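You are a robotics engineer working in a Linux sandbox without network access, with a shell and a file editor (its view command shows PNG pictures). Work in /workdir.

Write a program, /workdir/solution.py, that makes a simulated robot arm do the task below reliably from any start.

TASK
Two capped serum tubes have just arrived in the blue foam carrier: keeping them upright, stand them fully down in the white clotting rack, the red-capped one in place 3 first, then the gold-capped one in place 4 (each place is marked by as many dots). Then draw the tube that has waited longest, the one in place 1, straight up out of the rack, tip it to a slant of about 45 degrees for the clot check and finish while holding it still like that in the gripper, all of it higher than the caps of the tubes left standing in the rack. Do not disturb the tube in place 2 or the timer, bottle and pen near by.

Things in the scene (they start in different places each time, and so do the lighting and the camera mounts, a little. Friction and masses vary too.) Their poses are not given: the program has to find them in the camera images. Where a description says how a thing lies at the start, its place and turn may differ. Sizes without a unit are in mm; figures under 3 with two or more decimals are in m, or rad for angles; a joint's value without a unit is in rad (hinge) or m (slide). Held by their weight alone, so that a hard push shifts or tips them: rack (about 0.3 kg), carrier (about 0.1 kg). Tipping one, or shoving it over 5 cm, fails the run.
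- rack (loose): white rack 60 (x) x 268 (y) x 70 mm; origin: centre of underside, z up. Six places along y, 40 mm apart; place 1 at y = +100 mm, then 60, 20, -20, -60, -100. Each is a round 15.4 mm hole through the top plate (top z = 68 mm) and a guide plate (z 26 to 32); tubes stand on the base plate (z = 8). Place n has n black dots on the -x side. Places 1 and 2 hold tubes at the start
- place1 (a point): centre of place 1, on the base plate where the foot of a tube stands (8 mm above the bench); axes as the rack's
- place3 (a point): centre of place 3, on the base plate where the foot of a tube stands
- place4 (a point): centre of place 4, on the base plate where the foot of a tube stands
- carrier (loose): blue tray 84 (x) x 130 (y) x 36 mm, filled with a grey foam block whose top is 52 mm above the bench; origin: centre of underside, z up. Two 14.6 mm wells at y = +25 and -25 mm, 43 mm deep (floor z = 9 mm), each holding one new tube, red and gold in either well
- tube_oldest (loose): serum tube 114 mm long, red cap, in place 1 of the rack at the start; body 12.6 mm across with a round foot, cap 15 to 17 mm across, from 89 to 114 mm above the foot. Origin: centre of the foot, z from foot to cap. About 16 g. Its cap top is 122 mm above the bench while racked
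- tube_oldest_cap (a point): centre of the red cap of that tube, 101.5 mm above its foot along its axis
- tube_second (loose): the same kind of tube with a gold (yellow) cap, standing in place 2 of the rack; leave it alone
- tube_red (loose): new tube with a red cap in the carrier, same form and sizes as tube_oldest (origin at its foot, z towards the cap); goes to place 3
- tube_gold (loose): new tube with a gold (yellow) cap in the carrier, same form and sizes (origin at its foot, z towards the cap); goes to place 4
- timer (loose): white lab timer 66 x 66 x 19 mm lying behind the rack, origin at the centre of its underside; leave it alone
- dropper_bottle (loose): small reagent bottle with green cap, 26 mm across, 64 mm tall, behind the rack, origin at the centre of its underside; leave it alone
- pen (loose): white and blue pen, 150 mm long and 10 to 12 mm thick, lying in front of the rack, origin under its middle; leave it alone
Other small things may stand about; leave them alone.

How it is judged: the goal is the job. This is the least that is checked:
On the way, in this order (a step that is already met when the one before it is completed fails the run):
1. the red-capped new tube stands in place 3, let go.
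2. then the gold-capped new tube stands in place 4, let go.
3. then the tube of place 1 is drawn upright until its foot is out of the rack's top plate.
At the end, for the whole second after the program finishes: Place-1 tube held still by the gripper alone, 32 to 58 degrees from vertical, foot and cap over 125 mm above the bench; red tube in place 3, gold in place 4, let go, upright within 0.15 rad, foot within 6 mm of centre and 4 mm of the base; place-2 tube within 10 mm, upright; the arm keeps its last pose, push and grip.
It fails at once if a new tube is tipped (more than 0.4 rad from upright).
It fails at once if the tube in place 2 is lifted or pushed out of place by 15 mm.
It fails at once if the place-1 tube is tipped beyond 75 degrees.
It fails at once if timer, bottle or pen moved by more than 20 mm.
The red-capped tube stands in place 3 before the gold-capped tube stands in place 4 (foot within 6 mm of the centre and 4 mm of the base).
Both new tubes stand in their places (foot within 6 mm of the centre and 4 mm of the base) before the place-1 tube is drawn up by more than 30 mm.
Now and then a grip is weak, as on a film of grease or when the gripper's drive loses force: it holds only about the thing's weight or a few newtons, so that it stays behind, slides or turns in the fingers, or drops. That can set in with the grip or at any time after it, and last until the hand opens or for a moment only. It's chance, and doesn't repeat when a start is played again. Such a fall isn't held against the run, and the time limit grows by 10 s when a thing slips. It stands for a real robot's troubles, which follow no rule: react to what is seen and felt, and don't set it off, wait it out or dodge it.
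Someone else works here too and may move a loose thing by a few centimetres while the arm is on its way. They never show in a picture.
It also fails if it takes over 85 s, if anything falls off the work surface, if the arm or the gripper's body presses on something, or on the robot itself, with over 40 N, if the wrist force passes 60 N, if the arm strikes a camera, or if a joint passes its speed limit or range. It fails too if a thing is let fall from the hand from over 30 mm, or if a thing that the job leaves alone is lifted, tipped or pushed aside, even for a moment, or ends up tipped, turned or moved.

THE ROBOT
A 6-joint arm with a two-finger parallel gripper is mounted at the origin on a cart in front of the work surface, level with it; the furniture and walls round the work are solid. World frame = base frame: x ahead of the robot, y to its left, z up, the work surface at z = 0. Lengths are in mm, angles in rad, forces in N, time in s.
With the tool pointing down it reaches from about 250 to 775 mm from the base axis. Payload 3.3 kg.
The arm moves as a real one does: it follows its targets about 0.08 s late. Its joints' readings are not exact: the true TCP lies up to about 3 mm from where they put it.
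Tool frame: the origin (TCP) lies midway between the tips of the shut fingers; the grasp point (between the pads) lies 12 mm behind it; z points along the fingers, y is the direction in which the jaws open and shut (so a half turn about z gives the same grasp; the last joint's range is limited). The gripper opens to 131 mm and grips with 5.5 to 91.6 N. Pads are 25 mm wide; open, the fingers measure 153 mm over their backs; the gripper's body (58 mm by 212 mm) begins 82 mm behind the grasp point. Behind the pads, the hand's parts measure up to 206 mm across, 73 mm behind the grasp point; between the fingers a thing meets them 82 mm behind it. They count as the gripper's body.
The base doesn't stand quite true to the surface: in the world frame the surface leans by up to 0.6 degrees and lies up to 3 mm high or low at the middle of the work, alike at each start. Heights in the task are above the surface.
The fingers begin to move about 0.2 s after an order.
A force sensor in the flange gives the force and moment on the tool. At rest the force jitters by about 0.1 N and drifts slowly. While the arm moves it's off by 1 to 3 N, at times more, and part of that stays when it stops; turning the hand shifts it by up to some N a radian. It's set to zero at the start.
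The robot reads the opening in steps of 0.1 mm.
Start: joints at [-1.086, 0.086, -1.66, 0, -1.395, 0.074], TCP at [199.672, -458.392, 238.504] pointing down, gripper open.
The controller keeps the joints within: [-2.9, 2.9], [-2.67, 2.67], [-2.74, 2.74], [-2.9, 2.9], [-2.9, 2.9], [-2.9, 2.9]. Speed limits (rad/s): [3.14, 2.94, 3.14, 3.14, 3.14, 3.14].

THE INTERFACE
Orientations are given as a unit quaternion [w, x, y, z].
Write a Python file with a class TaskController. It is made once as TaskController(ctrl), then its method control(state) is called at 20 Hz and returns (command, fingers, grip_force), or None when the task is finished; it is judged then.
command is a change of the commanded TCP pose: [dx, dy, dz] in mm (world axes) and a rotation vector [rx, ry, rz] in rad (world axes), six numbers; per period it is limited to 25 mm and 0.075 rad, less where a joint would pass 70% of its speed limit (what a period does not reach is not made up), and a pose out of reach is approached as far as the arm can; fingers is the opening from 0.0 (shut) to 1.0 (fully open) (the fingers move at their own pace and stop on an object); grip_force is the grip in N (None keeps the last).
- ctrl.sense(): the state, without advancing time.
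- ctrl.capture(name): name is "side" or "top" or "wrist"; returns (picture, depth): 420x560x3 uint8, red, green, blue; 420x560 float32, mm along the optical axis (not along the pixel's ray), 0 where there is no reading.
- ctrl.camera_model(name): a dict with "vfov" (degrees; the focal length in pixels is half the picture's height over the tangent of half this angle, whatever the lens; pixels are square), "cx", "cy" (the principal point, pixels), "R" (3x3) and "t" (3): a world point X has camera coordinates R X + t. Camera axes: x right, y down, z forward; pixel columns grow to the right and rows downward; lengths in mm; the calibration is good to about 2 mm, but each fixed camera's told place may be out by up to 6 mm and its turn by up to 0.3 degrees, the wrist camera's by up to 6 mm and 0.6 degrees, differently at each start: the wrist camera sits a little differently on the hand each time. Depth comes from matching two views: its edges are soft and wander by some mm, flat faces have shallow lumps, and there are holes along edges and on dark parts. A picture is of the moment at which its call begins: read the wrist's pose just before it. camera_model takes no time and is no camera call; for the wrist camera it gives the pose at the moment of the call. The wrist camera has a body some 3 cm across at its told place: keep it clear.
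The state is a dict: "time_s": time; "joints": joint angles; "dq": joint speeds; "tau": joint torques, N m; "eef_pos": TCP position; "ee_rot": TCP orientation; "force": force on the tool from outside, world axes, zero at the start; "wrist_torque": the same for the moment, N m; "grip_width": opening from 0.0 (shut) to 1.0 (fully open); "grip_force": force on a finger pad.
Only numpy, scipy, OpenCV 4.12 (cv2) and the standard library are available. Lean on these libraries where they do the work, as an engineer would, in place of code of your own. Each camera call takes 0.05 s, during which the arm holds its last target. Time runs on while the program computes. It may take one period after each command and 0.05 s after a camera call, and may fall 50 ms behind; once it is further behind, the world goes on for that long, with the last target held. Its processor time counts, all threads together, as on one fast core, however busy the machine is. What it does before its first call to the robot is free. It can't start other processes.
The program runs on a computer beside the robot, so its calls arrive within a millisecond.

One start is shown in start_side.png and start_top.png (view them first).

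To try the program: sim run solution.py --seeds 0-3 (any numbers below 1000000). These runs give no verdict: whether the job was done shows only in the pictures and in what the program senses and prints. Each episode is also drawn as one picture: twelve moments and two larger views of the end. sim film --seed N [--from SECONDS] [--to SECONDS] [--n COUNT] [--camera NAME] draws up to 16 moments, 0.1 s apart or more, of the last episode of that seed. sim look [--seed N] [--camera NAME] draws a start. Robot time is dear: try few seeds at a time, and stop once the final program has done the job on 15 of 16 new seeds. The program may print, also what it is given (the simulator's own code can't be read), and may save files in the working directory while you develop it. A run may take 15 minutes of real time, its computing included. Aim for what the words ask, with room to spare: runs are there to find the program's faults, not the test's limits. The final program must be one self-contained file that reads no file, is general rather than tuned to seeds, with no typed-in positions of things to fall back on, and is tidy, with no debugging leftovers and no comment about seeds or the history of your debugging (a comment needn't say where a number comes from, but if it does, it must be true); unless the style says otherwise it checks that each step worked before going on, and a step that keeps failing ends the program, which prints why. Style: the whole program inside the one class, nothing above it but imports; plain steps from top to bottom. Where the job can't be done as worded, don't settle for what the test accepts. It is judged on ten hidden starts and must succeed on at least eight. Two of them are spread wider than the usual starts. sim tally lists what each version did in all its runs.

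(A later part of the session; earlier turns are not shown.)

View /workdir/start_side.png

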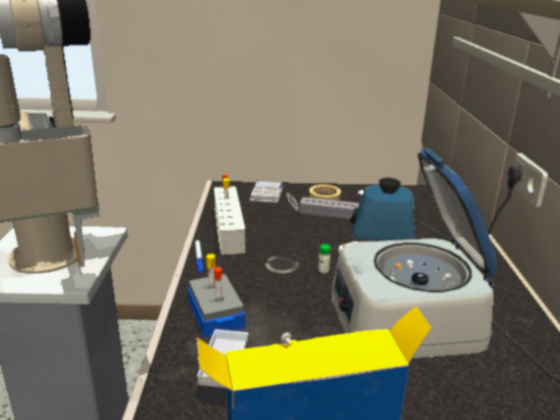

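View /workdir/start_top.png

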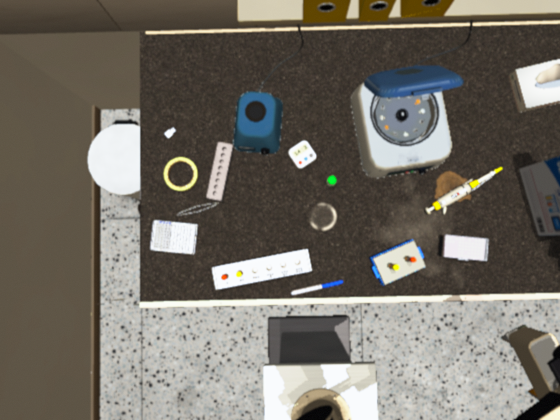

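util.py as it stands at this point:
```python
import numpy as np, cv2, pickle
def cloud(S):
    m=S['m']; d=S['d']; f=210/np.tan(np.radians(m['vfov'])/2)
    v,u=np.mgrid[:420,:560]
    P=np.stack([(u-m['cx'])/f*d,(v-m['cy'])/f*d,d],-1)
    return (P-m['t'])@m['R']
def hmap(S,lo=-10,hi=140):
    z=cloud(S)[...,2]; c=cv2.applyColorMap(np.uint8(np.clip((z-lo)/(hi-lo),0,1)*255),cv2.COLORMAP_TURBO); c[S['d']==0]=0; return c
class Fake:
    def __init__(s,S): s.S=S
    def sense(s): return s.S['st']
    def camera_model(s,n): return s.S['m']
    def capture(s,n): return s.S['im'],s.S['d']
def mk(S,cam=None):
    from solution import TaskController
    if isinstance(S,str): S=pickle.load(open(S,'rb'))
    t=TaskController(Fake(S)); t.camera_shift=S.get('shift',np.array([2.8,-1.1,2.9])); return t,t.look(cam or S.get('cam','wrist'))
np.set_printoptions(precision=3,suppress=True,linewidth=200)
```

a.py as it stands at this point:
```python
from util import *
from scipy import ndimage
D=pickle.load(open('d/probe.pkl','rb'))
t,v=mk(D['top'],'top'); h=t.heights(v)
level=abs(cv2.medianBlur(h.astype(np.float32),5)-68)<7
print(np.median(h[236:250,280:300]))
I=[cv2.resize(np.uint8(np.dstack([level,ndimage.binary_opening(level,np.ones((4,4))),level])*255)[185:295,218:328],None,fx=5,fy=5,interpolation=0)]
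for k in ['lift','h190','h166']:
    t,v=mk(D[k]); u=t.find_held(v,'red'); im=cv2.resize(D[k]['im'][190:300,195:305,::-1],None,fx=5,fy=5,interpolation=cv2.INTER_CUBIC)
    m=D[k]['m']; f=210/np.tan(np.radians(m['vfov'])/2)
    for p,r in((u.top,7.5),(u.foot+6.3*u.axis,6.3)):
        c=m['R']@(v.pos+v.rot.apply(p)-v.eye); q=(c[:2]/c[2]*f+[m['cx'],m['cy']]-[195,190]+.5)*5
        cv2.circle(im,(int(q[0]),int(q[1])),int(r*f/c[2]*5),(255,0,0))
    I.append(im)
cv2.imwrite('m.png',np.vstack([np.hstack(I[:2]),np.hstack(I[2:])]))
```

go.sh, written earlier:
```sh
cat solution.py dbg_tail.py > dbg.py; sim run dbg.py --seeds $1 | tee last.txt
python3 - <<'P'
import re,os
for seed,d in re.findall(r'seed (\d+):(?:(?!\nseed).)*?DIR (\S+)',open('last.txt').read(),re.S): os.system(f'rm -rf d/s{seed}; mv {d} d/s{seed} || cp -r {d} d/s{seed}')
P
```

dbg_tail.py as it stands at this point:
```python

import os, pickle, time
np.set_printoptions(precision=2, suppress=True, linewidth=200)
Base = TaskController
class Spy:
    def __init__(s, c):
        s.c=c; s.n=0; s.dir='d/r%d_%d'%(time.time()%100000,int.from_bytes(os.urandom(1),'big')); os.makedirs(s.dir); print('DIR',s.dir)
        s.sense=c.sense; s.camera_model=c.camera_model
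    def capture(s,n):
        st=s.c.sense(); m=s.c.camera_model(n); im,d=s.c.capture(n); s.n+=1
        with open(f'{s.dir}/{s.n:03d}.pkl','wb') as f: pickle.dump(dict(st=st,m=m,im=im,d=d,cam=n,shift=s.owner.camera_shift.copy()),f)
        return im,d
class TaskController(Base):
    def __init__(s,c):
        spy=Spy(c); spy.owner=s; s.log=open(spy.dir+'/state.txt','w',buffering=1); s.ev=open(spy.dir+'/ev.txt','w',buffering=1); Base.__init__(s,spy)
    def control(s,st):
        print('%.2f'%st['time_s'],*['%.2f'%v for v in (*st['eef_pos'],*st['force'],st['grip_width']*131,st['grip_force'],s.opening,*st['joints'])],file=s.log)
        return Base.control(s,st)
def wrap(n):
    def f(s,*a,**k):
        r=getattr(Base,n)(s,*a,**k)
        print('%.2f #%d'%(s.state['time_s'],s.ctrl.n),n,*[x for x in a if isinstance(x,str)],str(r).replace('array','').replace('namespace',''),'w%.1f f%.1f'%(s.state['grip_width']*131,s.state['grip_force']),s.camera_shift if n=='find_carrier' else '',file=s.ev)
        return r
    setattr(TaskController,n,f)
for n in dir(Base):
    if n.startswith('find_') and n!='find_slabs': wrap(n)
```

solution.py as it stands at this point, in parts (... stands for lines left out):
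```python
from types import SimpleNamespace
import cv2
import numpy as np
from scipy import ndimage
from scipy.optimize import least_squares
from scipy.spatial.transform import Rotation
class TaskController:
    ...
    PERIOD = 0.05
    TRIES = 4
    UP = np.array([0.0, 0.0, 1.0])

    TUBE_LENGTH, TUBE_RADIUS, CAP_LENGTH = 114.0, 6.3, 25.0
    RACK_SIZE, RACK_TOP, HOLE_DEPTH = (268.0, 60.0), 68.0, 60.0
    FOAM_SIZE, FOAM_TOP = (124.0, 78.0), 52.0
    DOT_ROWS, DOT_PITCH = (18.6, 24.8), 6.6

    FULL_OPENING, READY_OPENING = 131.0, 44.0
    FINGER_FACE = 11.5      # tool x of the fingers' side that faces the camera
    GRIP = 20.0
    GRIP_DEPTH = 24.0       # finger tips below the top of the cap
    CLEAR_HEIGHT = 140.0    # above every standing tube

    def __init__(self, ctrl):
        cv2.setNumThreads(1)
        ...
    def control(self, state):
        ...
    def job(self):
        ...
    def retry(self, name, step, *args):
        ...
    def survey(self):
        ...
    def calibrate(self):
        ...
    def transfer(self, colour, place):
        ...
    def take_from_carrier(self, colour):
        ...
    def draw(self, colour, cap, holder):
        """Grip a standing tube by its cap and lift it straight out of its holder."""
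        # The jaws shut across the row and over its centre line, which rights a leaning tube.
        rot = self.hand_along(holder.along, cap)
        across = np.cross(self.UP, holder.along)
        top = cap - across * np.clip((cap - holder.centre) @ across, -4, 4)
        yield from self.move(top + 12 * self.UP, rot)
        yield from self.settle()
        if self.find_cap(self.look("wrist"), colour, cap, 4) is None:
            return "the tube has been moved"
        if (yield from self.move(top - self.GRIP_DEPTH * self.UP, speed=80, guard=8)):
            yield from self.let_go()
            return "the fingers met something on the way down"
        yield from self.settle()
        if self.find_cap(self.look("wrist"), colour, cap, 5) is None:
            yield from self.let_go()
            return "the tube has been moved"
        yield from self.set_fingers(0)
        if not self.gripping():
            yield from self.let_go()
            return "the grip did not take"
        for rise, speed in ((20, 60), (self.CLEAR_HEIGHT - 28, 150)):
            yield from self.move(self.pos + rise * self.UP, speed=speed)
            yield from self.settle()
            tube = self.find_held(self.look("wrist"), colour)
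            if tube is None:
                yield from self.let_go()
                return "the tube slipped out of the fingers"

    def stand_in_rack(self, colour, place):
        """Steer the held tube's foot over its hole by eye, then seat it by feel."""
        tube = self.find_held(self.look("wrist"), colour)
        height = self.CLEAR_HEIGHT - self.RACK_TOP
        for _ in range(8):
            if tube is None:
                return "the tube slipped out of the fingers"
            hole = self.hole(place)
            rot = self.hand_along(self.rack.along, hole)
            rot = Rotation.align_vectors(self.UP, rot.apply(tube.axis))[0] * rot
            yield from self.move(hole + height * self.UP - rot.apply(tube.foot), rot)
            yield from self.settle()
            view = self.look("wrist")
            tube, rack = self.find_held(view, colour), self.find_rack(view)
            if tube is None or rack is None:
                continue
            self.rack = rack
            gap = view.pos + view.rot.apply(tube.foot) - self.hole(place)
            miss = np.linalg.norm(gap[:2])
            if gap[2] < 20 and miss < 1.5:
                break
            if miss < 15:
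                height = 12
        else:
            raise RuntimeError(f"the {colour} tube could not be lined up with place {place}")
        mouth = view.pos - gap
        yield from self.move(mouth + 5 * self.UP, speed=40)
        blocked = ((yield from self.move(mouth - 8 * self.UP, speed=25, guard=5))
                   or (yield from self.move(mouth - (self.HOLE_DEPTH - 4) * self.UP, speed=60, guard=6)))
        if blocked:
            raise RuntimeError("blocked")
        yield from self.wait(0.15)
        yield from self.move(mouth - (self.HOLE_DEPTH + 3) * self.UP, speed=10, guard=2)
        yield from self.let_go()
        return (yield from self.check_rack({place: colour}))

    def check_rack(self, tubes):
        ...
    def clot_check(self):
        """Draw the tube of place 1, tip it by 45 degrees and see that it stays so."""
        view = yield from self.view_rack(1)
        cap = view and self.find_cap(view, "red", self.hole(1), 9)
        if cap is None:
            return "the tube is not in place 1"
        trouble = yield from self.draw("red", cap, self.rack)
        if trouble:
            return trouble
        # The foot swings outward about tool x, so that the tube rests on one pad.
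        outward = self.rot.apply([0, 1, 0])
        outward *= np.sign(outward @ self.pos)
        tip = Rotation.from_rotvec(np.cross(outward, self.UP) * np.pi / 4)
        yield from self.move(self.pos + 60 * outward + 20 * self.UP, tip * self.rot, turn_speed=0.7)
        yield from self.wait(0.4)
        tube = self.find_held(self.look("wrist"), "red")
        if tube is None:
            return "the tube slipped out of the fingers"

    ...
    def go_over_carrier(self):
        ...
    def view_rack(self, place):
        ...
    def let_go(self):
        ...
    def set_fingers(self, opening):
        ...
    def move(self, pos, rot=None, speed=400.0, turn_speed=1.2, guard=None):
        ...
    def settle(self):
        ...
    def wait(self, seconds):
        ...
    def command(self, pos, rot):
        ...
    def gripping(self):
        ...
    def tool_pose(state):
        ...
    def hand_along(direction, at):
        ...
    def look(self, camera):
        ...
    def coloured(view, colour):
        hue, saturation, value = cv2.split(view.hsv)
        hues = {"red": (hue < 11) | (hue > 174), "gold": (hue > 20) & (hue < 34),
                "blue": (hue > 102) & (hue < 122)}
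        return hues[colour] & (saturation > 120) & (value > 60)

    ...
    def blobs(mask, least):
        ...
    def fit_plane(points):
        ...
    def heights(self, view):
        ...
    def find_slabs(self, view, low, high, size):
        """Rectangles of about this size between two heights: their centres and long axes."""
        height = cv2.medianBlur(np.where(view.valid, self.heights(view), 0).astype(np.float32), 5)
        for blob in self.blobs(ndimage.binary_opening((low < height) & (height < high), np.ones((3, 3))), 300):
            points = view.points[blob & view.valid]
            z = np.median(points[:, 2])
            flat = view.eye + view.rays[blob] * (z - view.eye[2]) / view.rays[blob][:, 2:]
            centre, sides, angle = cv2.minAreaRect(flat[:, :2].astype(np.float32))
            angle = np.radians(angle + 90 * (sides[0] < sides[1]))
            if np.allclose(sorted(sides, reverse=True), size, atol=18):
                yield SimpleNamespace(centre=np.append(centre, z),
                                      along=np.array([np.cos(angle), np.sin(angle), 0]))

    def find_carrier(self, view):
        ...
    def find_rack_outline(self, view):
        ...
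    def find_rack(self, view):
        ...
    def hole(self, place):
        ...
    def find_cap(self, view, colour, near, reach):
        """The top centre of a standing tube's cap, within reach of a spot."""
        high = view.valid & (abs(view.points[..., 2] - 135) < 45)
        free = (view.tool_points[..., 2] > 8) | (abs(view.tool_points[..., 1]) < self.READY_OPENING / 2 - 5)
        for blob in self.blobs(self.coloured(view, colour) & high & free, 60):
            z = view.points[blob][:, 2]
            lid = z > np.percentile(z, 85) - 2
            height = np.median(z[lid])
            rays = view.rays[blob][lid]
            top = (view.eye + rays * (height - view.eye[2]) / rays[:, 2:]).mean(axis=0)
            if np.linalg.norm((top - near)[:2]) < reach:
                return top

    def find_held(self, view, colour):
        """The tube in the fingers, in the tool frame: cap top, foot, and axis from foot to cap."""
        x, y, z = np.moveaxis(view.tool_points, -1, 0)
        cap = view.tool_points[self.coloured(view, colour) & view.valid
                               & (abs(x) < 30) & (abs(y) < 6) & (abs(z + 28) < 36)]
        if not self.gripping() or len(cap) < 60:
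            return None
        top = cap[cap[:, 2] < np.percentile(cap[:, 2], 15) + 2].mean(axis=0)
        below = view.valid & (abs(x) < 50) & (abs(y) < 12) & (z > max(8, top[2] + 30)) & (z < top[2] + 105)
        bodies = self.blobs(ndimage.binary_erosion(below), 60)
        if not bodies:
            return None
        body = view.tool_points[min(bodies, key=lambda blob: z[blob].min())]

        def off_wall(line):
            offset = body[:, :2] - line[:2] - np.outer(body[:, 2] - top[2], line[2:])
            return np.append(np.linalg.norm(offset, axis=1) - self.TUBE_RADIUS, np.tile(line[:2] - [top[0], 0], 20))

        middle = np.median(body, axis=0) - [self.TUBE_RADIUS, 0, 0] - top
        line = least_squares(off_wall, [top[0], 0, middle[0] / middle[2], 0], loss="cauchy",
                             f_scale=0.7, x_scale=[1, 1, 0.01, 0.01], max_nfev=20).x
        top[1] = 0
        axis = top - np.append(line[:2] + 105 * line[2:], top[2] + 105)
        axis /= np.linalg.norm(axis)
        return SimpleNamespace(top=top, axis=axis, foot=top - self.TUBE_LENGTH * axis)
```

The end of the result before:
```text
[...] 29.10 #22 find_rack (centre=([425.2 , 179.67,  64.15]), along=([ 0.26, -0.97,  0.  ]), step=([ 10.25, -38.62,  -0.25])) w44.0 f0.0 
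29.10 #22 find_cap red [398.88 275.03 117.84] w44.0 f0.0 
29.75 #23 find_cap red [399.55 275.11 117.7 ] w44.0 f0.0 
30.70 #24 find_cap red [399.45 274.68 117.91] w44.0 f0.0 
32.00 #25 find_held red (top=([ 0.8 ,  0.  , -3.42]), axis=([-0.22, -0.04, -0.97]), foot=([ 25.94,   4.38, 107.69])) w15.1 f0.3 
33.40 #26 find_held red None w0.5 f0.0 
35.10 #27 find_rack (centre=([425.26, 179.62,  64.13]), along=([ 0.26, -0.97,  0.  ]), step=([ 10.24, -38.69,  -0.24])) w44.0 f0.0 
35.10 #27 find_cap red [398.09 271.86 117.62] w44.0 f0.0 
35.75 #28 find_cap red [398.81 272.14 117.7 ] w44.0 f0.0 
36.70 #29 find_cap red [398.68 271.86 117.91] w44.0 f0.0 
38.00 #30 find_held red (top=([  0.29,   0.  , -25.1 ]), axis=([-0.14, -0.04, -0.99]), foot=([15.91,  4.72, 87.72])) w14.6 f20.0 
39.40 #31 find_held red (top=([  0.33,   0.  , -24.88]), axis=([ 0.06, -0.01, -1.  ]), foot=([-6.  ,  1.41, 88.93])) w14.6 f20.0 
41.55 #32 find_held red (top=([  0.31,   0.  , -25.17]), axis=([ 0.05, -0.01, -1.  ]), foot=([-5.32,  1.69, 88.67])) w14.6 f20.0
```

```bash
cd /workdir; grep cap d/s2/ev.txt; awk '$1>30.6&&$1<33||$1>9.4&&$1<13.5' d/s1/state.txt | cut -d' ' -f1-10; cat > show.py <<'E'
from util import *
import sys
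I=[]
for a in sys.argv[1:]:
    s,n=a.split(':'); S=pickle.load(open(f'd/s{s}/{int(n):03d}.pkl','rb'))
    im=cv2.resize(S['im'][100:300,160:360,::-1] if S['cam']=='wrist' else S['im'][...,::-1],(500,500),interpolation=cv2.INTER_CUBIC); cv2.putText(im,a,(5,20),0,.7,(0,255,0),2); I.append(im)
while len(I)%3: I.append(I[0]*0)
cv2.imwrite('m.png',np.vstack([np.hstack(I[i:i+3]) for i in range(0,len(I),3)]))
E
python3 show.py 1:13 1:16 1:25 1:31 2:12 2:13
```

View /workdir/m.png

View /workdir/pics/film_4_1.png

```text
2.55 #3 find_cap red [ 575.56 -211.58  116.05] w5.5 f0.0 
3.55 #4 find_cap red [ 577.13 -213.02  116.5 ] w44.0 f0.0 
4.50 #5 find_cap red [ 577.03 -213.77  116.66] w44.0 f0.0 
14.85 #11 find_cap red [609.45  88.69 114.82] w44.0 f0.0 
16.20 #12 find_cap gold [ 574.2  -160.75  117.12] w44.0 f0.0 
17.05 #13 find_cap gold [ 575.15 -161.01  117.63] w44.0 f0.0 
18.00 #14 find_cap gold None w44.0 f0.0 
19.75 #15 find_cap gold [ 573.94 -160.38  117.22] w44.0 f0.0 
20.60 #16 find_cap gold [ 574.97 -160.83  117.52] w44.0 f0.0 
21.55 #17 find_cap gold None w44.0 f0.0 
23.30 #18 find_cap gold [ 574.12 -160.36  117.32] w44.0 f0.0 
24.15 #19 find_cap gold [ 574.97 -160.87  117.5 ] w44.0 f0.0 
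25.10 #20 find_cap gold None w44.0 f0.0 
26.85 #21 find_cap gold [ 574.01 -160.45  117.11] w44.0 f0.0 
27.65 #22 find_cap gold [ 574.97 -160.85  117.6 ] w44.0 f0.0 
28.60 #23 find_cap gold None w44.0 f0.0 
9.45 419.75 199.86 164.14 -0.36 -0.05 0.43 14.60 19.97 0.00
9.50 419.73 199.89 164.12 -0.23 0.04 0.11 14.60 19.97 0.00
9.60 419.73 200.01 164.10 -0.29 0.00 0.28 14.60 19.97 0.00
9.65 419.94 200.19 164.09 -0.33 -0.41 0.17 14.60 19.97 0.00
9.70 420.58 200.58 164.07 -0.20 -0.09 0.48 14.60 19.97 0.00
9.75 421.35 201.06 163.80 -0.32 0.13 0.99 14.60 19.97 0.00
9.80 421.64 201.23 162.88 -0.66 -0.38 1.23 14.60 19.97 0.00
9.85 421.46 201.15 161.44 -0.53 -0.18 0.35 14.60 19.97 0.00
9.90 421.04 200.89 160.07 -0.68 -0.17 -0.40 14.60 19.97 0.00
9.95 420.72 200.70 159.17 -0.67 -0.18 -0.43 14.60 19.97 0.00
10.00 420.64 200.66 158.61 -0.26 -0.02 -0.26 14.60 19.97 0.00
10.05 420.76 200.74 158.11 0.11 0.17 0.63 14.60 19.97 0.00
10.10 420.83 200.78 157.38 0.07 -0.00 0.17 14.60 19.97 0.00
10.15 420.80 200.77 156.40 -0.01 -0.13 0.87 14.60 19.97 0.00
10.20 420.72 200.72 155.21 0.18 0.01 0.78 14.60 19.97 0.00
10.25 420.61 200.67 153.90 -0.12 -0.16 0.30 14.60 19.97 0.00
10.30 420.54 200.64 152.57 0.41 -0.43 0.12 14.60 19.97 0.00
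10.35 420.48 200.62 151.26 -0.21 -0.41 0.44 14.60 19.97 0.00
10.40 420.47 200.55 150.01 0.01 0.02 0.02 14.60 19.97 0.00
10.45 420.48 200.46 148.84 -0.13 0.24 0.83 14.60 19.97 0.00
10.50 420.50 200.37 147.79 0.13 0.15 0.20 14.60 19.97 0.00
10.55 420.47 200.36 146.88 -0.15 -0.10 -0.20 14.60 19.97 0.00
10.60 420.47 200.35 146.15 0.33 0.02 -0.22 14.60 19.97 0.00
10.65 420.45 200.35 145.65 -0.14 0.03 -0.11 14.60 19.97 0.00
10.70 420.47 200.35 145.40 -0.23 -0.07 0.15 14.60 19.97 0.00
10.75 420.52 200.40 145.25 -0.09 0.10 0.15 14.60 19.97 0.00
10.80 420.67 200.48 144.92 -0.45 0.13 0.32 14.60 19.97 0.00
10.85 420.81 200.57 144.17 -0.47 0.56 0.72 14.60 19.97 0.00
10.90 420.84 200.62 142.89 -0.01 0.20 0.87 14.60 19.97 0.00
10.95 420.77 200.57 141.12 -0.07 0.48 0.88 14.60 19.97 0.00
11.00 420.69 200.54 138.98 -0.25 -0.63 0.42 14.60 19.97 0.00
11.05 420.59 200.51 136.57 -0.79 0.10 0.82 14.60 19.97 0.00
11.10 420.52 200.48 133.95 -0.64 -0.09 0.42 14.60 19.97 0.00
11.15 420.47 200.45 131.18 -0.00 -0.22 -0.17 14.60 19.97 0.00
11.20 420.43 200.46 128.31 -0.53 0.01 0.62 14.60 19.97 0.00
11.25 420.42 200.47 125.37 0.06 0.12 0.41 14.60 19.97 0.00
11.30 420.37 200.46 122.36 -0.62 0.46 0.17 14.60 19.97 0.00
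11.35 420.36 200.48 119.37 0.17 0.79 -0.02 14.60 19.97 0.00
11.40 420.33 200.50 116.38 0.09 -0.22 -0.43 14.60 19.97 0.00
11.45 420.34 200.51 113.49 -0.09 -0.49 -0.17 14.60 19.97 0.00
11.50 420.30 200.52 110.67 -0.36 -0.22 -0.16 14.60 19.97 0.00
11.55 420.28 200.53 108.03 -0.32 -0.20 0.57 14.60 19.97 0.00
11.60 420.27 200.55 105.59 -0.95 0.22 -0.17 14.60 19.97 0.00
11.65 420.25 200.54 103.36 -0.38 -0.60 -0.08 14.60 19.97 0.00
11.70 420.24 200.56 101.44 -0.71 -0.24 -0.63 14.60 19.97 0.00
11.75 420.23 200.57 99.82 -0.12 0.02 -0.15 14.60 19.97 0.00
11.80 420.22 200.57 98.59 -0.37 0.02 -0.22 14.60 19.97 0.00
11.85 420.22 200.57 97.74 -0.58 -0.44 0.34 14.60 19.97 0.00
11.90 420.21 200.58 97.32 -0.37 -0.04 0.11 14.60 19.97 0.00
11.95 420.27 200.60 97.28 -0.29 -0.36 0.33 14.60 19.97 0.00
12.00 420.27 200.60 97.27 -0.05 -0.59 -0.05 14.60 19.97 0.00
12.05 420.28 200.62 97.28 -0.34 -0.39 0.10 14.60 19.97 0.00
12.10 420.27 200.61 97.27 -0.23 -0.21 -0.08 14.60 19.97 0.00
12.15 420.28 200.61 97.28 -0.52 -0.36 -0.03 14.60 19.97 0.00
12.20 420.48 200.74 97.28 -0.23 0.06 -0.04 14.60 19.97 0.00
12.25 420.69 200.86 97.26 -0.12 0.23 0.26 14.60 19.97 0.00
12.30 420.77 200.81 97.07 -0.21 0.10 0.58 14.60 19.97 0.00
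12.35 420.74 200.65 96.65 -0.04 -0.42 0.19 14.60 19.97 0.00
12.40 420.67 200.58 96.12 -0.26 -0.48 0.50 14.60 19.97 0.00
12.45 420.58 200.51 95.54 -0.31 -0.18 0.57 14.60 19.97 0.00
12.50 420.54 200.48 94.99 -0.52 0.18 0.62 14.60 19.97 0.00
12.55 420.53 200.45 94.44 -0.15 0.06 0.71 14.60 19.97 0.00
12.60 420.53 200.40 93.91 -0.43 0.21 0.65 14.60 19.97 0.00
12.65 420.54 200.43 93.42 -0.34 0.36 0.76 14.60 19.97 0.00
12.70 420.52 200.43 92.91 -0.56 0.18 0.94 14.60 19.97 0.00
12.75 420.60 200.42 92.54 -1.12 -0.10 5.09 14.60 19.96 0.00
12.80 420.75 200.40 92.42 -0.82 0.21 6.36 14.60 19.96 0.00
12.85 420.76 200.41 92.44 -0.82 0.39 6.41 14.60 19.96 44.00
12.90 420.76 200.38 92.43 -0.90 0.33 6.30 14.60 19.96 44.00
12.95 420.76 200.41 92.45 -1.17 0.30 6.60 14.60 19.96 44.00
13.00 420.76 200.39 92.43 -0.92 0.04 6.23 14.60 19.96 44.00
13.05 420.75 200.40 92.40 -0.25 0.51 1.31 19.75 0.00 44.00
13.10 420.73 200.39 92.40 -0.26 0.25 0.79 29.07 0.00 44.00
13.15 420.72 200.38 92.39 -0.63 0.18 0.58 38.38 0.00 44.00
13.20 420.73 200.37 92.37 -0.67 -0.03 0.54 42.03 0.00 44.00
13.25 420.73 200.38 92.39 -0.53 0.21 0.48 43.28 0.00 44.00
13.30 420.73 200.38 92.39 -0.69 0.35 0.60 43.79 0.00 44.00
13.35 420.73 200.37 92.38 -0.40 0.38 0.54 43.91 0.00 44.00
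13.40 420.73 200.37 92.38 -0.55 0.18 0.59 43.91 0.00 44.00
13.45 420.73 200.37 92.39 -0.43 -0.05 0.40 44.04 0.00 44.00
30.65 399.77 274.67 93.70 -0.04 0.13 0.68 44.04 0.00 44.00
30.70 399.76 274.69 93.69 -0.14 0.29 0.13 44.04 0.00 44.00
30.80 399.78 274.67 93.70 -0.24 0.07 0.23 44.04 0.00 0.00
30.85 399.76 274.66 93.69 -0.37 -0.04 0.21 44.04 0.00 0.00
30.90 399.75 274.68 93.69 -0.39 -0.02 0.12 44.04 0.00 0.00
30.95 399.76 274.66 93.69 -0.30 0.12 0.09 44.04 0.00 0.00
31.00 399.77 274.69 93.70 -0.09 0.13 0.12 38.88 0.00 0.00
31.05 399.75 274.67 93.69 -0.39 0.13 -0.04 29.57 0.00 0.00
31.10 399.76 274.67 93.68 -0.02 -0.06 0.30 18.62 0.00 0.00
31.15 399.77 274.68 93.70 -0.32 0.29 0.19 14.60 20.00 0.00
31.20 399.76 274.68 93.70 -0.11 0.25 0.39 14.60 20.00 0.00
31.25 399.75 274.68 93.69 -0.08 0.25 0.16 14.60 20.00 0.00
31.30 399.76 274.67 93.69 -0.21 -0.11 0.27 14.60 20.00 0.00
31.35 399.78 274.67 93.70 -0.27 0.13 0.41 14.97 4.68 0.00
31.40 399.76 274.68 93.70 -0.38 0.03 0.11 15.10 0.75 0.00
31.45 399.79 274.71 93.84 -0.71 -0.13 -0.13 15.10 0.34 0.00
31.50 399.58 274.54 94.72 -0.43 0.14 -0.40 15.10 0.30 0.00
31.55 398.83 273.93 96.84 -0.62 -0.22 -0.75 15.10 0.28 0.00
31.60 398.67 273.79 100.10 -0.62 -0.09 -1.22 15.10 0.27 0.00
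31.65 399.11 274.15 103.96 -0.36 -0.31 -0.47 15.10 0.29 0.00
31.70 399.70 274.62 107.76 -1.15 -0.57 0.34 15.23 0.29 0.00
31.75 400.16 275.00 111.00 -0.44 -0.40 0.33 15.23 0.29 0.00
31.80 400.42 275.19 113.31 -0.54 -0.06 0.51 15.10 0.29 0.00
31.85 400.47 275.35 114.52 -0.58 0.07 0.80 15.10 0.29 0.00
31.90 400.35 275.39 114.78 -0.46 -0.20 -0.23 15.10 0.29 0.00
31.95 400.24 275.38 114.78 -0.59 0.06 -0.29 15.10 0.29 0.00
32.00 400.17 275.38 114.78 -0.38 -0.05 -0.18 15.10 0.29 0.00
32.10 400.06 275.34 114.77 -0.41 0.07 -0.52 15.10 0.29 0.00
32.15 399.78 275.13 114.80 -0.42 -0.08 -0.60 15.10 0.29 0.00
32.20 399.30 274.71 115.25 -0.60 -0.34 -1.10 15.10 0.29 0.00
32.25 398.95 274.44 116.98 -0.98 -0.52 -1.12 14.97 0.28 0.00
32.30 398.89 274.41 120.21 -0.33 -0.08 -0.90 13.34 0.00 0.00
32.35 399.08 274.55 124.75 -1.15 0.20 -0.38 5.41 0.00 0.00
32.40 399.36 274.76 130.29 -0.08 -0.01 -1.74 1.89 0.00 0.00
32.45 399.60 274.97 136.48 -0.91 0.76 -0.83 0.63 0.00 0.00
32.50 399.79 275.12 143.13 -0.58 -0.10 -0.58 0.50 0.00 0.00
32.55 399.90 275.20 150.08 -0.37 -0.00 -0.67 0.50 0.00 0.00
32.60 399.96 275.24 157.24 0.10 -0.67 -0.96 0.50 0.00 0.00
32.65 399.98 275.29 164.53 -0.07 -0.59 -1.12 0.50 0.00 0.00
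32.70 400.02 275.30 171.87 -0.60 -0.23 -0.21 0.50 0.00 0.00
32.75 400.05 275.34 179.22 -1.12 -0.52 0.89 0.50 0.00 0.00
32.80 400.08 275.37 186.45 -0.37 0.80 0.35 0.50 0.00 0.00
32.85 400.12 275.38 193.44 -0.10 -0.19 0.81 0.50 0.00 0.00
32.90 400.15 275.40 200.03 0.18 0.82 0.77 0.50 0.00 0.00
32.95 400.21 275.35 206.12 -0.60 0.51 1.23 0.50 0.00 0.00
```

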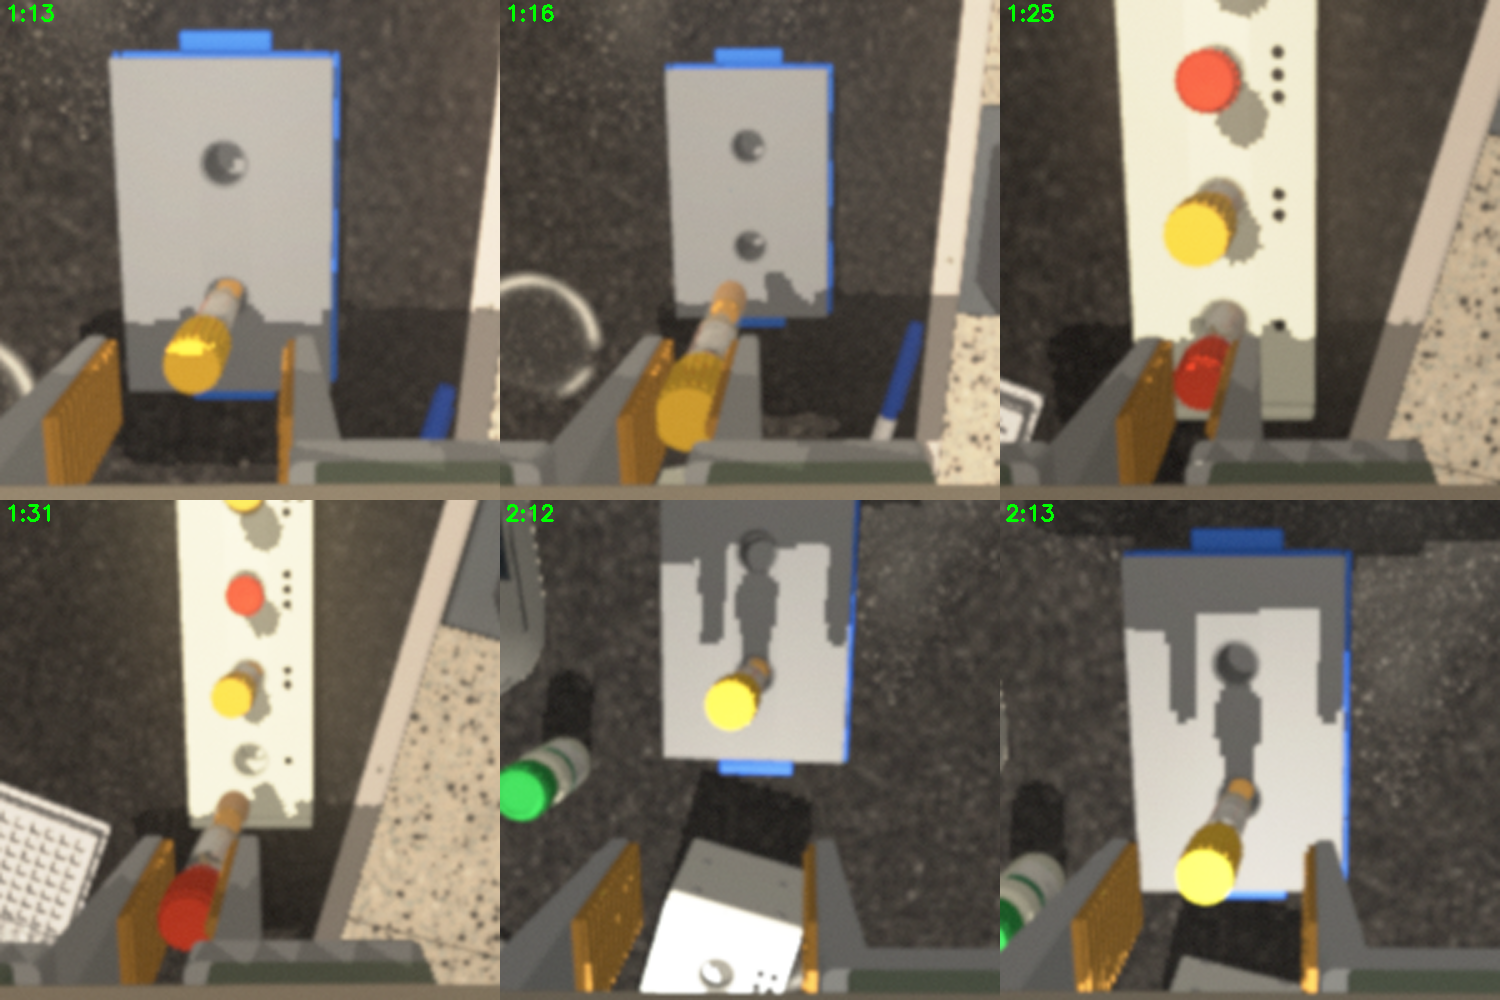

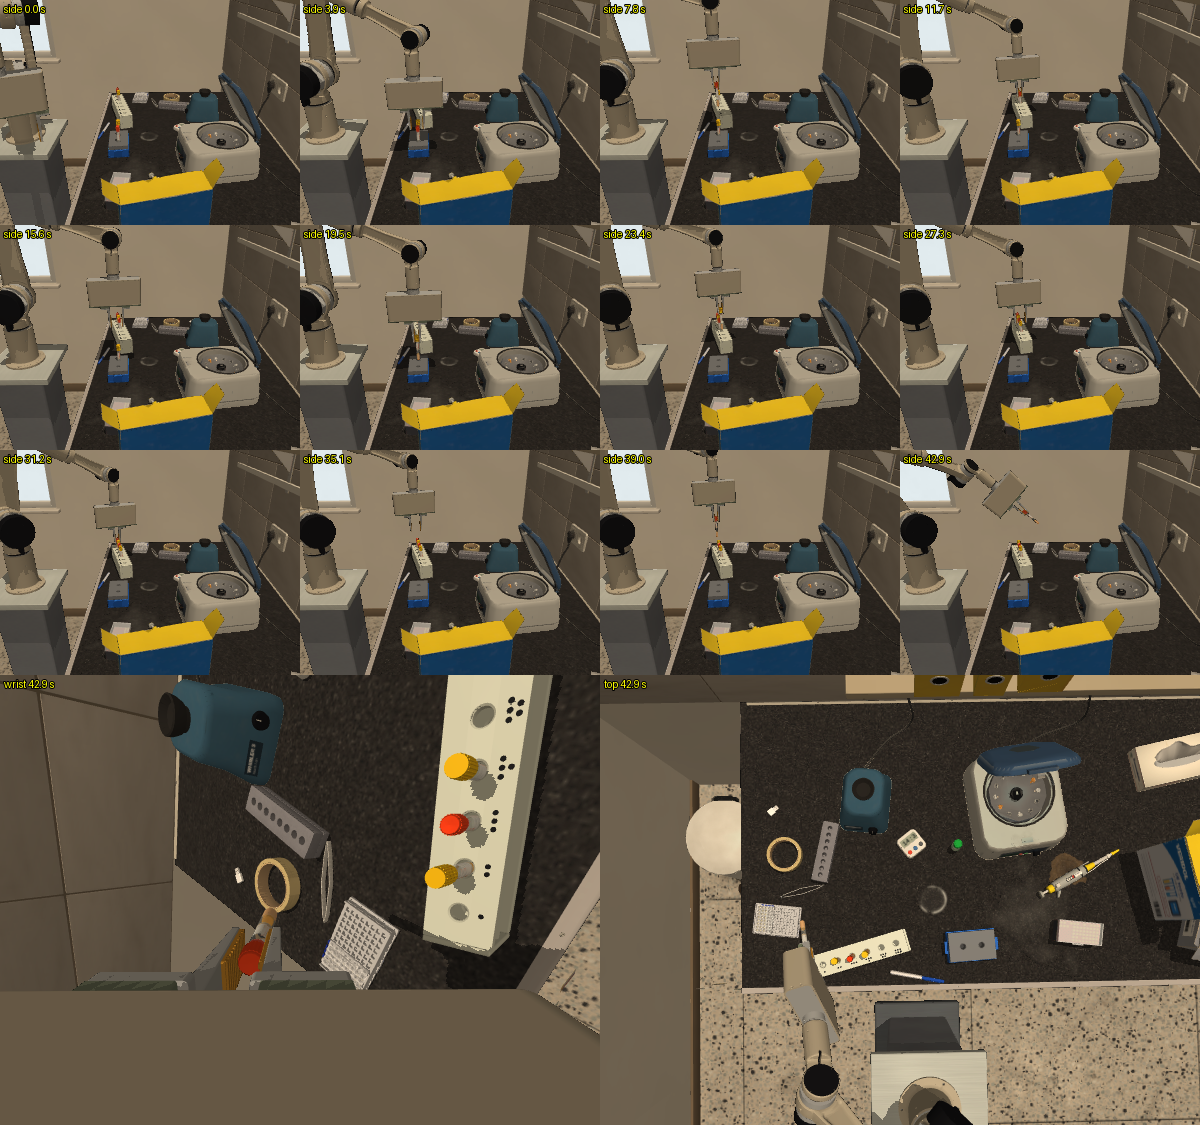

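```bash
cd /workdir; cat > a.py <<'E'
from util import *
for f in ['s2/014','s2/013','s1/013','s1/014','s1/005','s2/005']:
    t,v=mk(f'd/{f}.pkl'); T=v.tool_points
    m=v.valid&(abs(T[...,0])<12)&(abs(T[...,1])<12)&(abs(v.points[...,2]-118)<3)
    print(f,m.sum(),np.percentile(v.hsv[m],[5,25,50,75,95],axis=0).T.tolist(),T[m].mean(0))
E
python3 a.py; grep -h carrier d/s2/ev.txt; tail -1 d/s1/state.txt; sim tally
cat > fk.py <<'E'
import numpy as np
from scipy.optimize import least_squares
from scipy.spatial.transform import Rotation as R
A=np.loadtxt('d/s1/state.txt'); q=A[:,10:16]; P=A[:,1:4]
def fk(x,s4):
    r1=R.from_euler('z',q[:,0]); r2=r1*R.from_euler('y',q[:,1]); r3=r2*R.from_euler('y',-q[:,2]); r4=r3*R.from_euler('z',s4*q[:,3]); r5=r4*R.from_euler('y',-q[:,4])
    return r1.apply([x[5],x[0],x[1]])+r2.apply([0,0,x[2]])+r3.apply([x[6],0,x[3]])+r5.apply([0,x[7],x[4]])
for s in(1,-1):
    r=least_squares(lambda x:(fk(x,s)-P).ravel(),[-35,330,395,472,400,0,0,0]); print(s,r.x.round(1),r.fun.std())
E
python3 fk.py
```

```text
s2/014 496 [[23.0, 30.0, 30.0, 30.0, 30.0], [105.0, 108.0, 112.0, 116.0, 190.0], [200.75, 255.0, 255.0, 255.0, 255.0]] [  0.374  -4.601 -24.544]
s2/013 325 [[28.0, 30.0, 30.0, 30.0, 30.0], [123.0, 125.0, 128.0, 130.0, 167.8], [239.8, 255.0, 255.0, 255.0, 255.0]] [-0.377 -5.223 10.762]
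s1/013 355 [[20.0, 20.0, 21.0, 22.0, 29.0], [168.0, 190.0, 194.0, 195.0, 197.0], [195.7, 217.0, 218.0, 231.0, 255.0]] [ 0.383 -3.833 11.641]
s1/014 507 [[20.0, 21.0, 21.0, 21.0, 21.0], [193.0, 194.0, 195.0, 196.0, 197.0], [177.3, 218.0, 224.0, 225.0, 225.0]] [  1.577  -3.217 -23.836]
s1/005 464 [[4.0, 5.0, 5.0, 5.0, 5.0], [201.0, 204.0, 206.0, 207.0, 209.0], [185.0, 204.0, 224.0, 226.0, 227.0]] [  1.532  -1.066 -24.5  ]
s2/005 404 [[5.0, 7.75, 9.0, 10.0, 10.0], [178.0, 181.0, 182.0, 190.0, 207.0], [205.15, 254.0, 255.0, 255.0, 255.0]] [  1.972  -2.481 -24.57 ]
0.05 #1 find_carrier (centre=([ 582.01, -184.18,   52.56]), along=([ 0.11, -0.99, -0.  ])) w131.0 f0.0 [0. 0. 0.]
2.55 #3 find_carrier (centre=([ 573.51, -186.35,   45.87]), along=([ 0.04, -1.  , -0.  ])) w5.5 f0.0 [ 3.73 -0.87  2.2 ]
16.20 #12 find_carrier (centre=([ 570.7 , -186.5 ,   45.84]), along=([ 0.01, -1.  , -0.  ])) w44.0 f0.0 [ 3.73 -0.87  2.2 ]
19.75 #15 find_carrier (centre=([ 570.5 , -186.48,   45.78]), along=([ 0.02, -1.  , -0.  ])) w44.0 f0.0 [ 3.73 -0.87  2.2 ]
23.30 #18 find_carrier (centre=([ 570.67, -187.34,   45.79]), along=([ 0.01, -1.  , -0.  ])) w44.0 f0.0 [ 3.73 -0.87  2.2 ]
26.85 #21 find_carrier (centre=([ 570.51, -187.13,   45.8 ]), along=([ 0.02, -1.  , -0.  ])) w44.0 f0.0 [ 3.73 -0.87  2.2 ]
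41.55 458.73 287.40 246.90 -2.67 -0.53 0.21 14.60 19.98 0.00 0.87 -0.35 -2.33 -0.77 -0.62 2.69
version 1, probe.py: 1 runs, on seeds 0; peak wrist force 0 N, highest fall 0 mm, largest shift of a thing to be left alone 0 mm
version 2, probe.py: 1 runs, on seeds 0; peak wrist force 1 N, highest fall 0 mm, largest shift of a thing to be left alone 0 mm
version 3, dbg.py: 2 runs, on seeds 1-2; peak wrist force 7 N, highest fall 0 mm, largest shift of a thing to be left alone 4 mm
The program as it stands hasn't run.
1 [ 1.430e+01  2.785e+02  3.918e+02  4.722e+02  3.481e+02  2.000e-01
 -4.000e-01 -5.140e+01] 1.7342925858915963
-1 [-301.7   61.4  142.3  439.6   -8.8   10.2 -101.9  260.1] 11.828925171448473
```

```bash
cd /workdir; python3 - <<'E'
s=open('solution.py').read()
def rep(a,b):
    global s
    assert a in s,a
    s=s.replace(a,b)
def between(a,b,new):
    global s
    i=s.index(a); j=s.index(b,i); s=s[:i]+new+s[j:]
rep('''(hue < 11) | (hue > 174), "gold": (hue > 20) & (hue < 34)''','''(hue < 14) | (hue > 172), "gold": (hue > 16) & (hue < 36)''')
rep("(saturation > 120) & (value > 60)","(saturation > np.where(value > 245, 60, 110)) & (value > 60)")
rep('''                yield SimpleNamespace(centre=np.append(centre, z),
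                                      along=np.array([np.cos(angle), np.sin(angle), 0]))''','''                axes = Rotation.from_euler("z", angle).as_matrix()
                centre = axes @ np.percentile(flat @ axes, [3, 97], axis=0).mean(axis=0)
                yield SimpleNamespace(centre=centre, along=axes[:, 0])''')
rep("centre, sides, angle =","_, sides, angle =")
between("        high = view.valid & (abs(view.points","    def find_held",'''        _, y, z = np.moveaxis(view.tool_points, -1, 0)
        hand = view.valid & (z < 5) & ((abs(y) > self.READY_OPENING / 2 - 4) | (z < -50))
        free = view.valid & ~ndimage.binary_dilation(hand, iterations=3)
        close = np.linalg.norm(view.points[..., :2] - near[:2], axis=2) < reach + 12
        for blob in self.blobs(self.coloured(view, colour) & free & close & (view.points[..., 2] > 90), 60):
            heights = view.points[blob][:, 2]
            lid = abs(heights - np.percentile(heights, 85)) < 2
            rays = view.rays[blob][lid]
            top = (view.eye + rays * (np.median(heights[lid]) - view.eye[2]) / rays[:, 2:]).mean(axis=0)
            if np.linalg.norm((top - near)[:2]) < reach:
                return top

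''')
between("        for rise, speed in","    def stand_in_rack",'''        seat = self.pos
        for rise, speed in ((15, 50), (self.CLEAR_HEIGHT - 23, 250)):
            yield from self.move(self.pos + rise * self.UP, speed=speed)
            top = self.find_held_cap(self.look("wrist"), colour)
            if top is None or (rise < 20 and (top[2] > 5 - self.GRIP_DEPTH or self.state["grip_force"] < self.GRIP / 2)):
                if self.gripping():
                    yield from self.move(seat, speed=50, guard=4)
                yield from self.let_go()
                return "the tube slipped in the fingers"

''')
between("    def find_held","        below =",'''    def find_held_cap(self, view, colour):
        """The top centre of the cap between the fingers, in the tool frame."""
        x, y, z = np.moveaxis(view.tool_points, -1, 0)
        cap = view.tool_points[self.coloured(view, colour) & view.valid
                               & (abs(x) < 30) & (abs(y) < 5) & (abs(z + 28) < 36)]
        if self.gripping() and len(cap) > 60:
            return cap[cap[:, 2] < np.percentile(cap[:, 2], 15) + 2].mean(axis=0) * [1, 0, 1]

    def find_held(self, view, colour):
        """The tube in the fingers, in the tool frame: cap top, foot, and axis from foot to cap."""
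        top = self.find_held_cap(view, colour)
        if top is None:
            return None
        x, y, z = np.moveaxis(view.tool_points, -1, 0)
''')
rep("        top[1] = 0\n","")
between("        outward = self.rot.apply","        yield from self.wait(0.4)",'''        outward = np.append(self.pos[:2], 0) / np.linalg.norm(self.pos[:2])
        hinge = np.cross(outward, self.UP)
        rot = Rotation.from_rotvec(hinge * np.pi / 4) * self.hand_along(hinge, self.pos)
        yield from self.move(self.pos + 50 * outward + 10 * self.UP, rot, turn_speed=0.9)
''')
rep("FINGER_FACE = 11.5","FINGER_FACE = 12.0")
open('solution.py','w').write(s)
E
sed -i "s/n!='find_slabs'/n not in ('find_slabs','find_held_cap')/" dbg_tail.py
cat > weak.py <<'E'
import numpy as np,sys
for s in sys.argv[1:]:
    A=np.loadtxt(f'd/s{s}/state.txt'); t0=0
    for i in range(2,len(A)):
        if A[i,8]>15 and A[i-1,7]>15.6: t0=A[i,0]
        if A[i,9]==0 and A[i,8]<15 and (A[i-1,8]>=15 or (A[i-2,7]>16.5 and A[i-1,7]<16.5 and A[i,0]>3)): print(s,'weak at',A[i,0],'after',round(A[i,0]-t0,2),'z',A[i,3],'f',A[i:i+30:2,8],'w',A[i:i+30:2,7])
E
bash go.sh 2-9; python3 weak.py 2 3 4 5 6 7 8 9; sim tally
```

```text
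seed 2: ran (34.1 s)
  peaks (forces smoothed over 0.04 s; joint_speed as a share of its limit): {'wrist_N': 5.72, 'joint_speed': 0.33}
  printed:
    DIR d/r15711_252
    Done: both new tubes are racked and the oldest is held at a slant.
seed 3: ran (44.65 s)
  peaks (forces smoothed over 0.04 s; joint_speed as a share of its limit): {'wrist_N': 6.97, 'joint_speed': 0.36}
  printed:
    DIR d/r15711_141
    Trouble with racking the red tube: the tube slipped in the fingers
    Trouble with racking the red tube: the tube slipped in the fingers
    Done: both new tubes are racked and the oldest is held at a slant.
seed 4: ran (34.55 s)
  peaks (forces smoothed over 0.04 s; joint_speed as a share of its limit): {'wrist_N': 5.73, 'joint_speed': 0.41}
  printed:
    DIR d/r15711_18
    Done: both new tubes are racked and the oldest is held at a slant.
seed 5: ran (33.45 s)
  peaks (forces smoothed over 0.04 s; joint_speed as a share of its limit): {'wrist_N': 5.77, 'joint_speed': 0.47}
  printed:
    DIR d/r15711_179
    Done: both new tubes are racked and the oldest is held at a slant.
seed 6: ran (34.05 s)
  peaks (forces smoothed over 0.04 s; joint_speed as a share of its limit): {'wrist_N': 6.34, 'joint_speed': 0.41}
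  printed:
    DIR d/r15766_255
    Done: both new tubes are racked and the oldest is held at a slant.
seed 7: ran (34.2 s)
  peaks (forces smoothed over 0.04 s; joint_speed as a share of its limit): {'wrist_N': 5.85, 'joint_speed': 0.38}
  printed:
    DIR d/r15770_40
    Done: both new tubes are racked and the oldest is held at a slant.
seed 8: ran (34.3 s)
  peaks (forces smoothed over 0.04 s; joint_speed as a share of its limit): {'wrist_N': 7.8, 'joint_speed': 0.35}
  printed:
    DIR d/r15774_77
    Done: both new tubes are racked and the oldest is held at a slant.
seed 9: ran (33.15 s)
  peaks (forces smoothed over 0.04 s; joint_speed as a share of its limit): {'wrist_N': 5.68, 'joint_speed': 0.36}
  printed:
    DIR d/r15790_12
    Done: both new tubes are racked and the oldest is held at a slant.
seed 2 drawn, picture: /workdir/pics/film_12_2.png
seed 3 drawn, picture: /workdir/pics/film_12_3.png
seed 4 drawn, picture: /workdir/pics/film_12_4.png
seed 5 drawn, picture: /workdir/pics/film_12_5.png
seed 6 drawn, picture: /workdir/pics/film_12_6.png
seed 7 drawn, picture: /workdir/pics/film_12_7.png
seed 8 drawn, picture: /workdir/pics/film_12_8.png
seed 9 drawn, picture: /workdir/pics/film_12_9.png
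8 run
3 weak at 4.85 after 0.2 z 94.22 f [4.67 0.47 0.44 0.42 0.43 0.43 0.43 0.43 0.43 0.43 0.43 0.   0.   0.
 0.  ] w [14.97 15.1  15.1  15.1  15.1  15.1  15.1  15.35 15.48 15.23 15.23 20.26
 38.63 43.28 43.91]
3 weak at 10.1 after 0.2 z 94.13 f [4.67 0.76 0.73 0.73 0.72 0.72 0.72 0.72 0.7  0.73 0.71 0.   0.   0.
 0.  ] w [14.97 15.1  15.1  15.1  15.1  15.1  15.1  15.35 15.35 15.1  15.1  20.13
 38.63 43.28 43.91]
version 1, probe.py: 1 runs, on seeds 0; peak wrist force 0 N, highest fall 0 mm, largest shift of a thing to be left alone 0 mm
version 2, probe.py: 1 runs, on seeds 0; peak wrist force 1 N, highest fall 0 mm, largest shift of a thing to be left alone 0 mm
version 3, dbg.py: 2 runs, on seeds 1-2; peak wrist force 7 N, highest fall 0 mm, largest shift of a thing to be left alone 4 mm
version 4, dbg.py: 8 runs, on seeds 2-9; peak wrist force 8 N, highest fall 0 mm, largest shift of a thing to be left alone 2 mm
The program as it stands hasn't run.
```

```bash
cd /workdir; for s in 2 3 4 5 6 7 8 9; do echo == $s; grep -E "find_(carrier|rack)" d/s$s/ev.txt | sed -E 's/.*find_(.).*centre=\(\[([^]]*)\].*/\1 \2/' | awk -F'[ ,]+' '{printf "%s(%.0f %.0f) ",$1,$2,$3}'; echo; grep carrier d/s$s/ev.txt | tail -1 | sed 's/.*f0.0//'; grep held d/s$s/ev.txt | sed -E 's/.*foot=\((\[[^]]*\]).*/\1/' | tr -d ' \n'; echo; done
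cat >> dbg_tail.py <<'E'
# fault injection
FAULT=open('fault.txt').read().split() if os.path.exists('fault.txt') else None
if FAULT:
    _c=TaskController.control
    def control(s,st):
        r=_c(s,st); d=s.__dict__; held=st['grip_force']>10 and st['grip_width']>.05
        if held and not d.get('_h'): d['_n']=d.get('_n',0)+1; d['_t%d'%d['_n']]=st['time_s']
        d['_h']=held; t0=d.get('_t'+FAULT[0])
        if r is not None and t0 and 0<st['time_s']-t0-float(FAULT[1])<float(FAULT[2]): r=(r[0],float(FAULT[3])/131,r[2])
        if r is None: s.ctrl.capture('top'); s.ctrl.capture('wrist')
        return r
    TaskController.control=control
E
echo "1 2.7 0.5 19" > fault.txt; bash go.sh 10-11; rm fault.txt; ls d/s10 d/s11
```

```text
== 2
c(581 -185) r(612 67) c(574 -188) r(606 65) r(606 65) r(606 65) c(572 -188) r(606 65) r(607 65) r(607 65) r(607 65) r(605 65) 
 [ 4.23 -0.87  2.2 ]
[-2.24,-1.22,89.29][-1.87,-1.49,89.3][-1.49,-1.76,89.25][0.13,-0.48,88.68][-0.44,-0.72,88.64][-0.27,-0.42,89.01][-0.55,-0.64,88.59][-3.23,1.12,89.55]
== 3
c(556 -223) r(489 76) c(553 -217) c(553 -217) c(553 -217) r(489 84) r(489 83) r(489 83) r(489 83) c(552 -217) r(490 84) r(489 83) r(489 83) r(488 83) 
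 [-0.44  0.02  3.84]
[-5.79,-0.25,88.69][-5.92,-0.2,88.8][-5.17,-0.26,88.83][-5.44,-0.93,88.74][-4.06,-0.91,87.77][-4.05,-0.59,87.88][-3.8,-1.65,88.22][-3.33,0.98,89.14]
== 4
c(533 -126) r(554 111) c(537 -128) r(558 110) r(558 110) r(558 110) r(558 109) c(536 -128) r(558 110) r(558 110) r(558 110) r(558 110) r(558 110) r(557 109) 
 [-1.1   0.18 -2.57]
[-3.3,-0.63,87.91][-3.42,-0.68,88.][-2.66,-0.48,87.86][-3.52,-1.03,87.88][-0.79,-0.85,87.97][-0.91,-0.12,88.36][-0.12,-0.61,88.18][-0.3,-0.07,88.35][-0.48,-0.76,87.88][-3.54,0.79,88.99]
== 5
c(429 -130) r(566 70) c(428 -132) r(566 70) r(566 70) r(566 70) c(427 -132) r(566 70) r(566 70) r(566 70) r(565 70) 
 [-4.79 -1.51  0.49]
[-0.87,-1.14,89.73][-1.23,-1.14,89.68][-1.14,-1.,89.65][-3.12,-1.74,88.59][-3.33,-1.61,88.84][-2.86,-2.05,88.56][-1.54,0.81,89.47]
== 6
c(504 -119) r(428 141) c(503 -118) r(427 143) r(427 142) r(427 142) c(502 -119) r(428 143) r(427 143) r(428 143) r(427 142) 
 [ 0.3  -1.67  7.62]
[-2.02,-1.29,89.19][-2.05,-0.61,89.22][-2.39,-1.42,89.22][-1.36,-1.07,88.45][-1.53,-1.33,88.12][-2.03,-1.24,88.43][-3.39,0.77,89.63]
== 7
c(535 -106) r(521 163) c(530 -107) r(518 165) r(519 164) r(519 164) c(529 -106) r(519 165) r(519 164) r(519 164) r(519 164) 
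 [0.04 1.62 6.38]
[-1.72,-1.23,89.2][-2.08,-0.75,89.25][-1.79,-0.39,89.18][-3.22,-0.67,87.35][-3.64,-0.82,87.99][-3.27,-1.22,88.04][-2.7,0.45,89.32]
== 8
c(524 -202) r(486 138) c(522 -203) r(484 136) r(485 135) r(485 136) c(521 -204) r(485 136) r(486 136) r(486 136) r(486 136) r(484 135) 
 [1.22 2.04 4.99]
[-1.18,-1.13,88.82][-0.41,-0.67,88.67][-0.85,-0.9,88.77][0.68,0.06,88.99][0.87,-0.68,88.63][1.02,0.23,88.69][1.61,-0.11,88.64][-1.13,0.74,89.08]
== 9
c(448 -57) r(600 38) c(437 -60) r(591 35) r(591 35) r(591 35) c(437 -61) r(592 36) r(592 36) r(592 35) r(591 35) 
 [-0.27 -2.39  3.56]
[-1.58,-1.46,89.37][-1.67,-0.45,89.4][-1.35,-0.61,89.34][0.31,-0.5,88.69][0.78,-0.12,89.11][0.42,-0.16,89.05][-3.3,1.22,89.36]
seed 10: ran (11.0 s)
  peaks (forces smoothed over 0.04 s; joint_speed as a share of its limit): {'wrist_N': 1.81, 'joint_speed': 0.42}
  printed:
    DIR d/r16628_32
    Trouble with racking the red tube: the tube slipped out of the fingers
    Trouble with racking the red tube: the tube is not in the carrier
    Trouble with racking the red tube: the tube is not in the carrier
    Trouble with racking the red tube: the tube is not in the carrier
    Stopped: racking the red tube failed 4 times: the tube is not in the carrier
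seed 11: ran (11.85 s)
  peaks (forces smoothed over 0.04 s; joint_speed as a share of its limit): {'wrist_N': 1.68, 'joint_speed': 0.4}
  printed:
    DIR d/r16628_136
    Trouble with racking the red tube: the tube slipped out of the fingers
    Trouble with racking the red tube: the tube is not in the carrier
    Trouble with racking the red tube: the tube is not in the carrier
    Trouble with racking the red tube: the tube is not in the carrier
    Stopped: racking the red tube failed 4 times: the tube is not in the carrier
seed 10 drawn, picture: /workdir/pics/film_14_10.png
seed 11 drawn, picture: /workdir/pics/film_14_11.png
2 run
d/s10:
001.pkl
002.pkl
003.pkl
004.pkl
005.pkl
006.pkl
007.pkl
008.pkl
009.pkl
010.pkl
011.pkl
012.pkl
013.pkl
014.pkl
ev.txt
state.txt

d/s11:
001.pkl
002.pkl
003.pkl
004.pkl
005.pkl
006.pkl
007.pkl
008.pkl
009.pkl
010.pkl
011.pkl
012.pkl
013.pkl
014.pkl
015.pkl
ev.txt
state.txt
```

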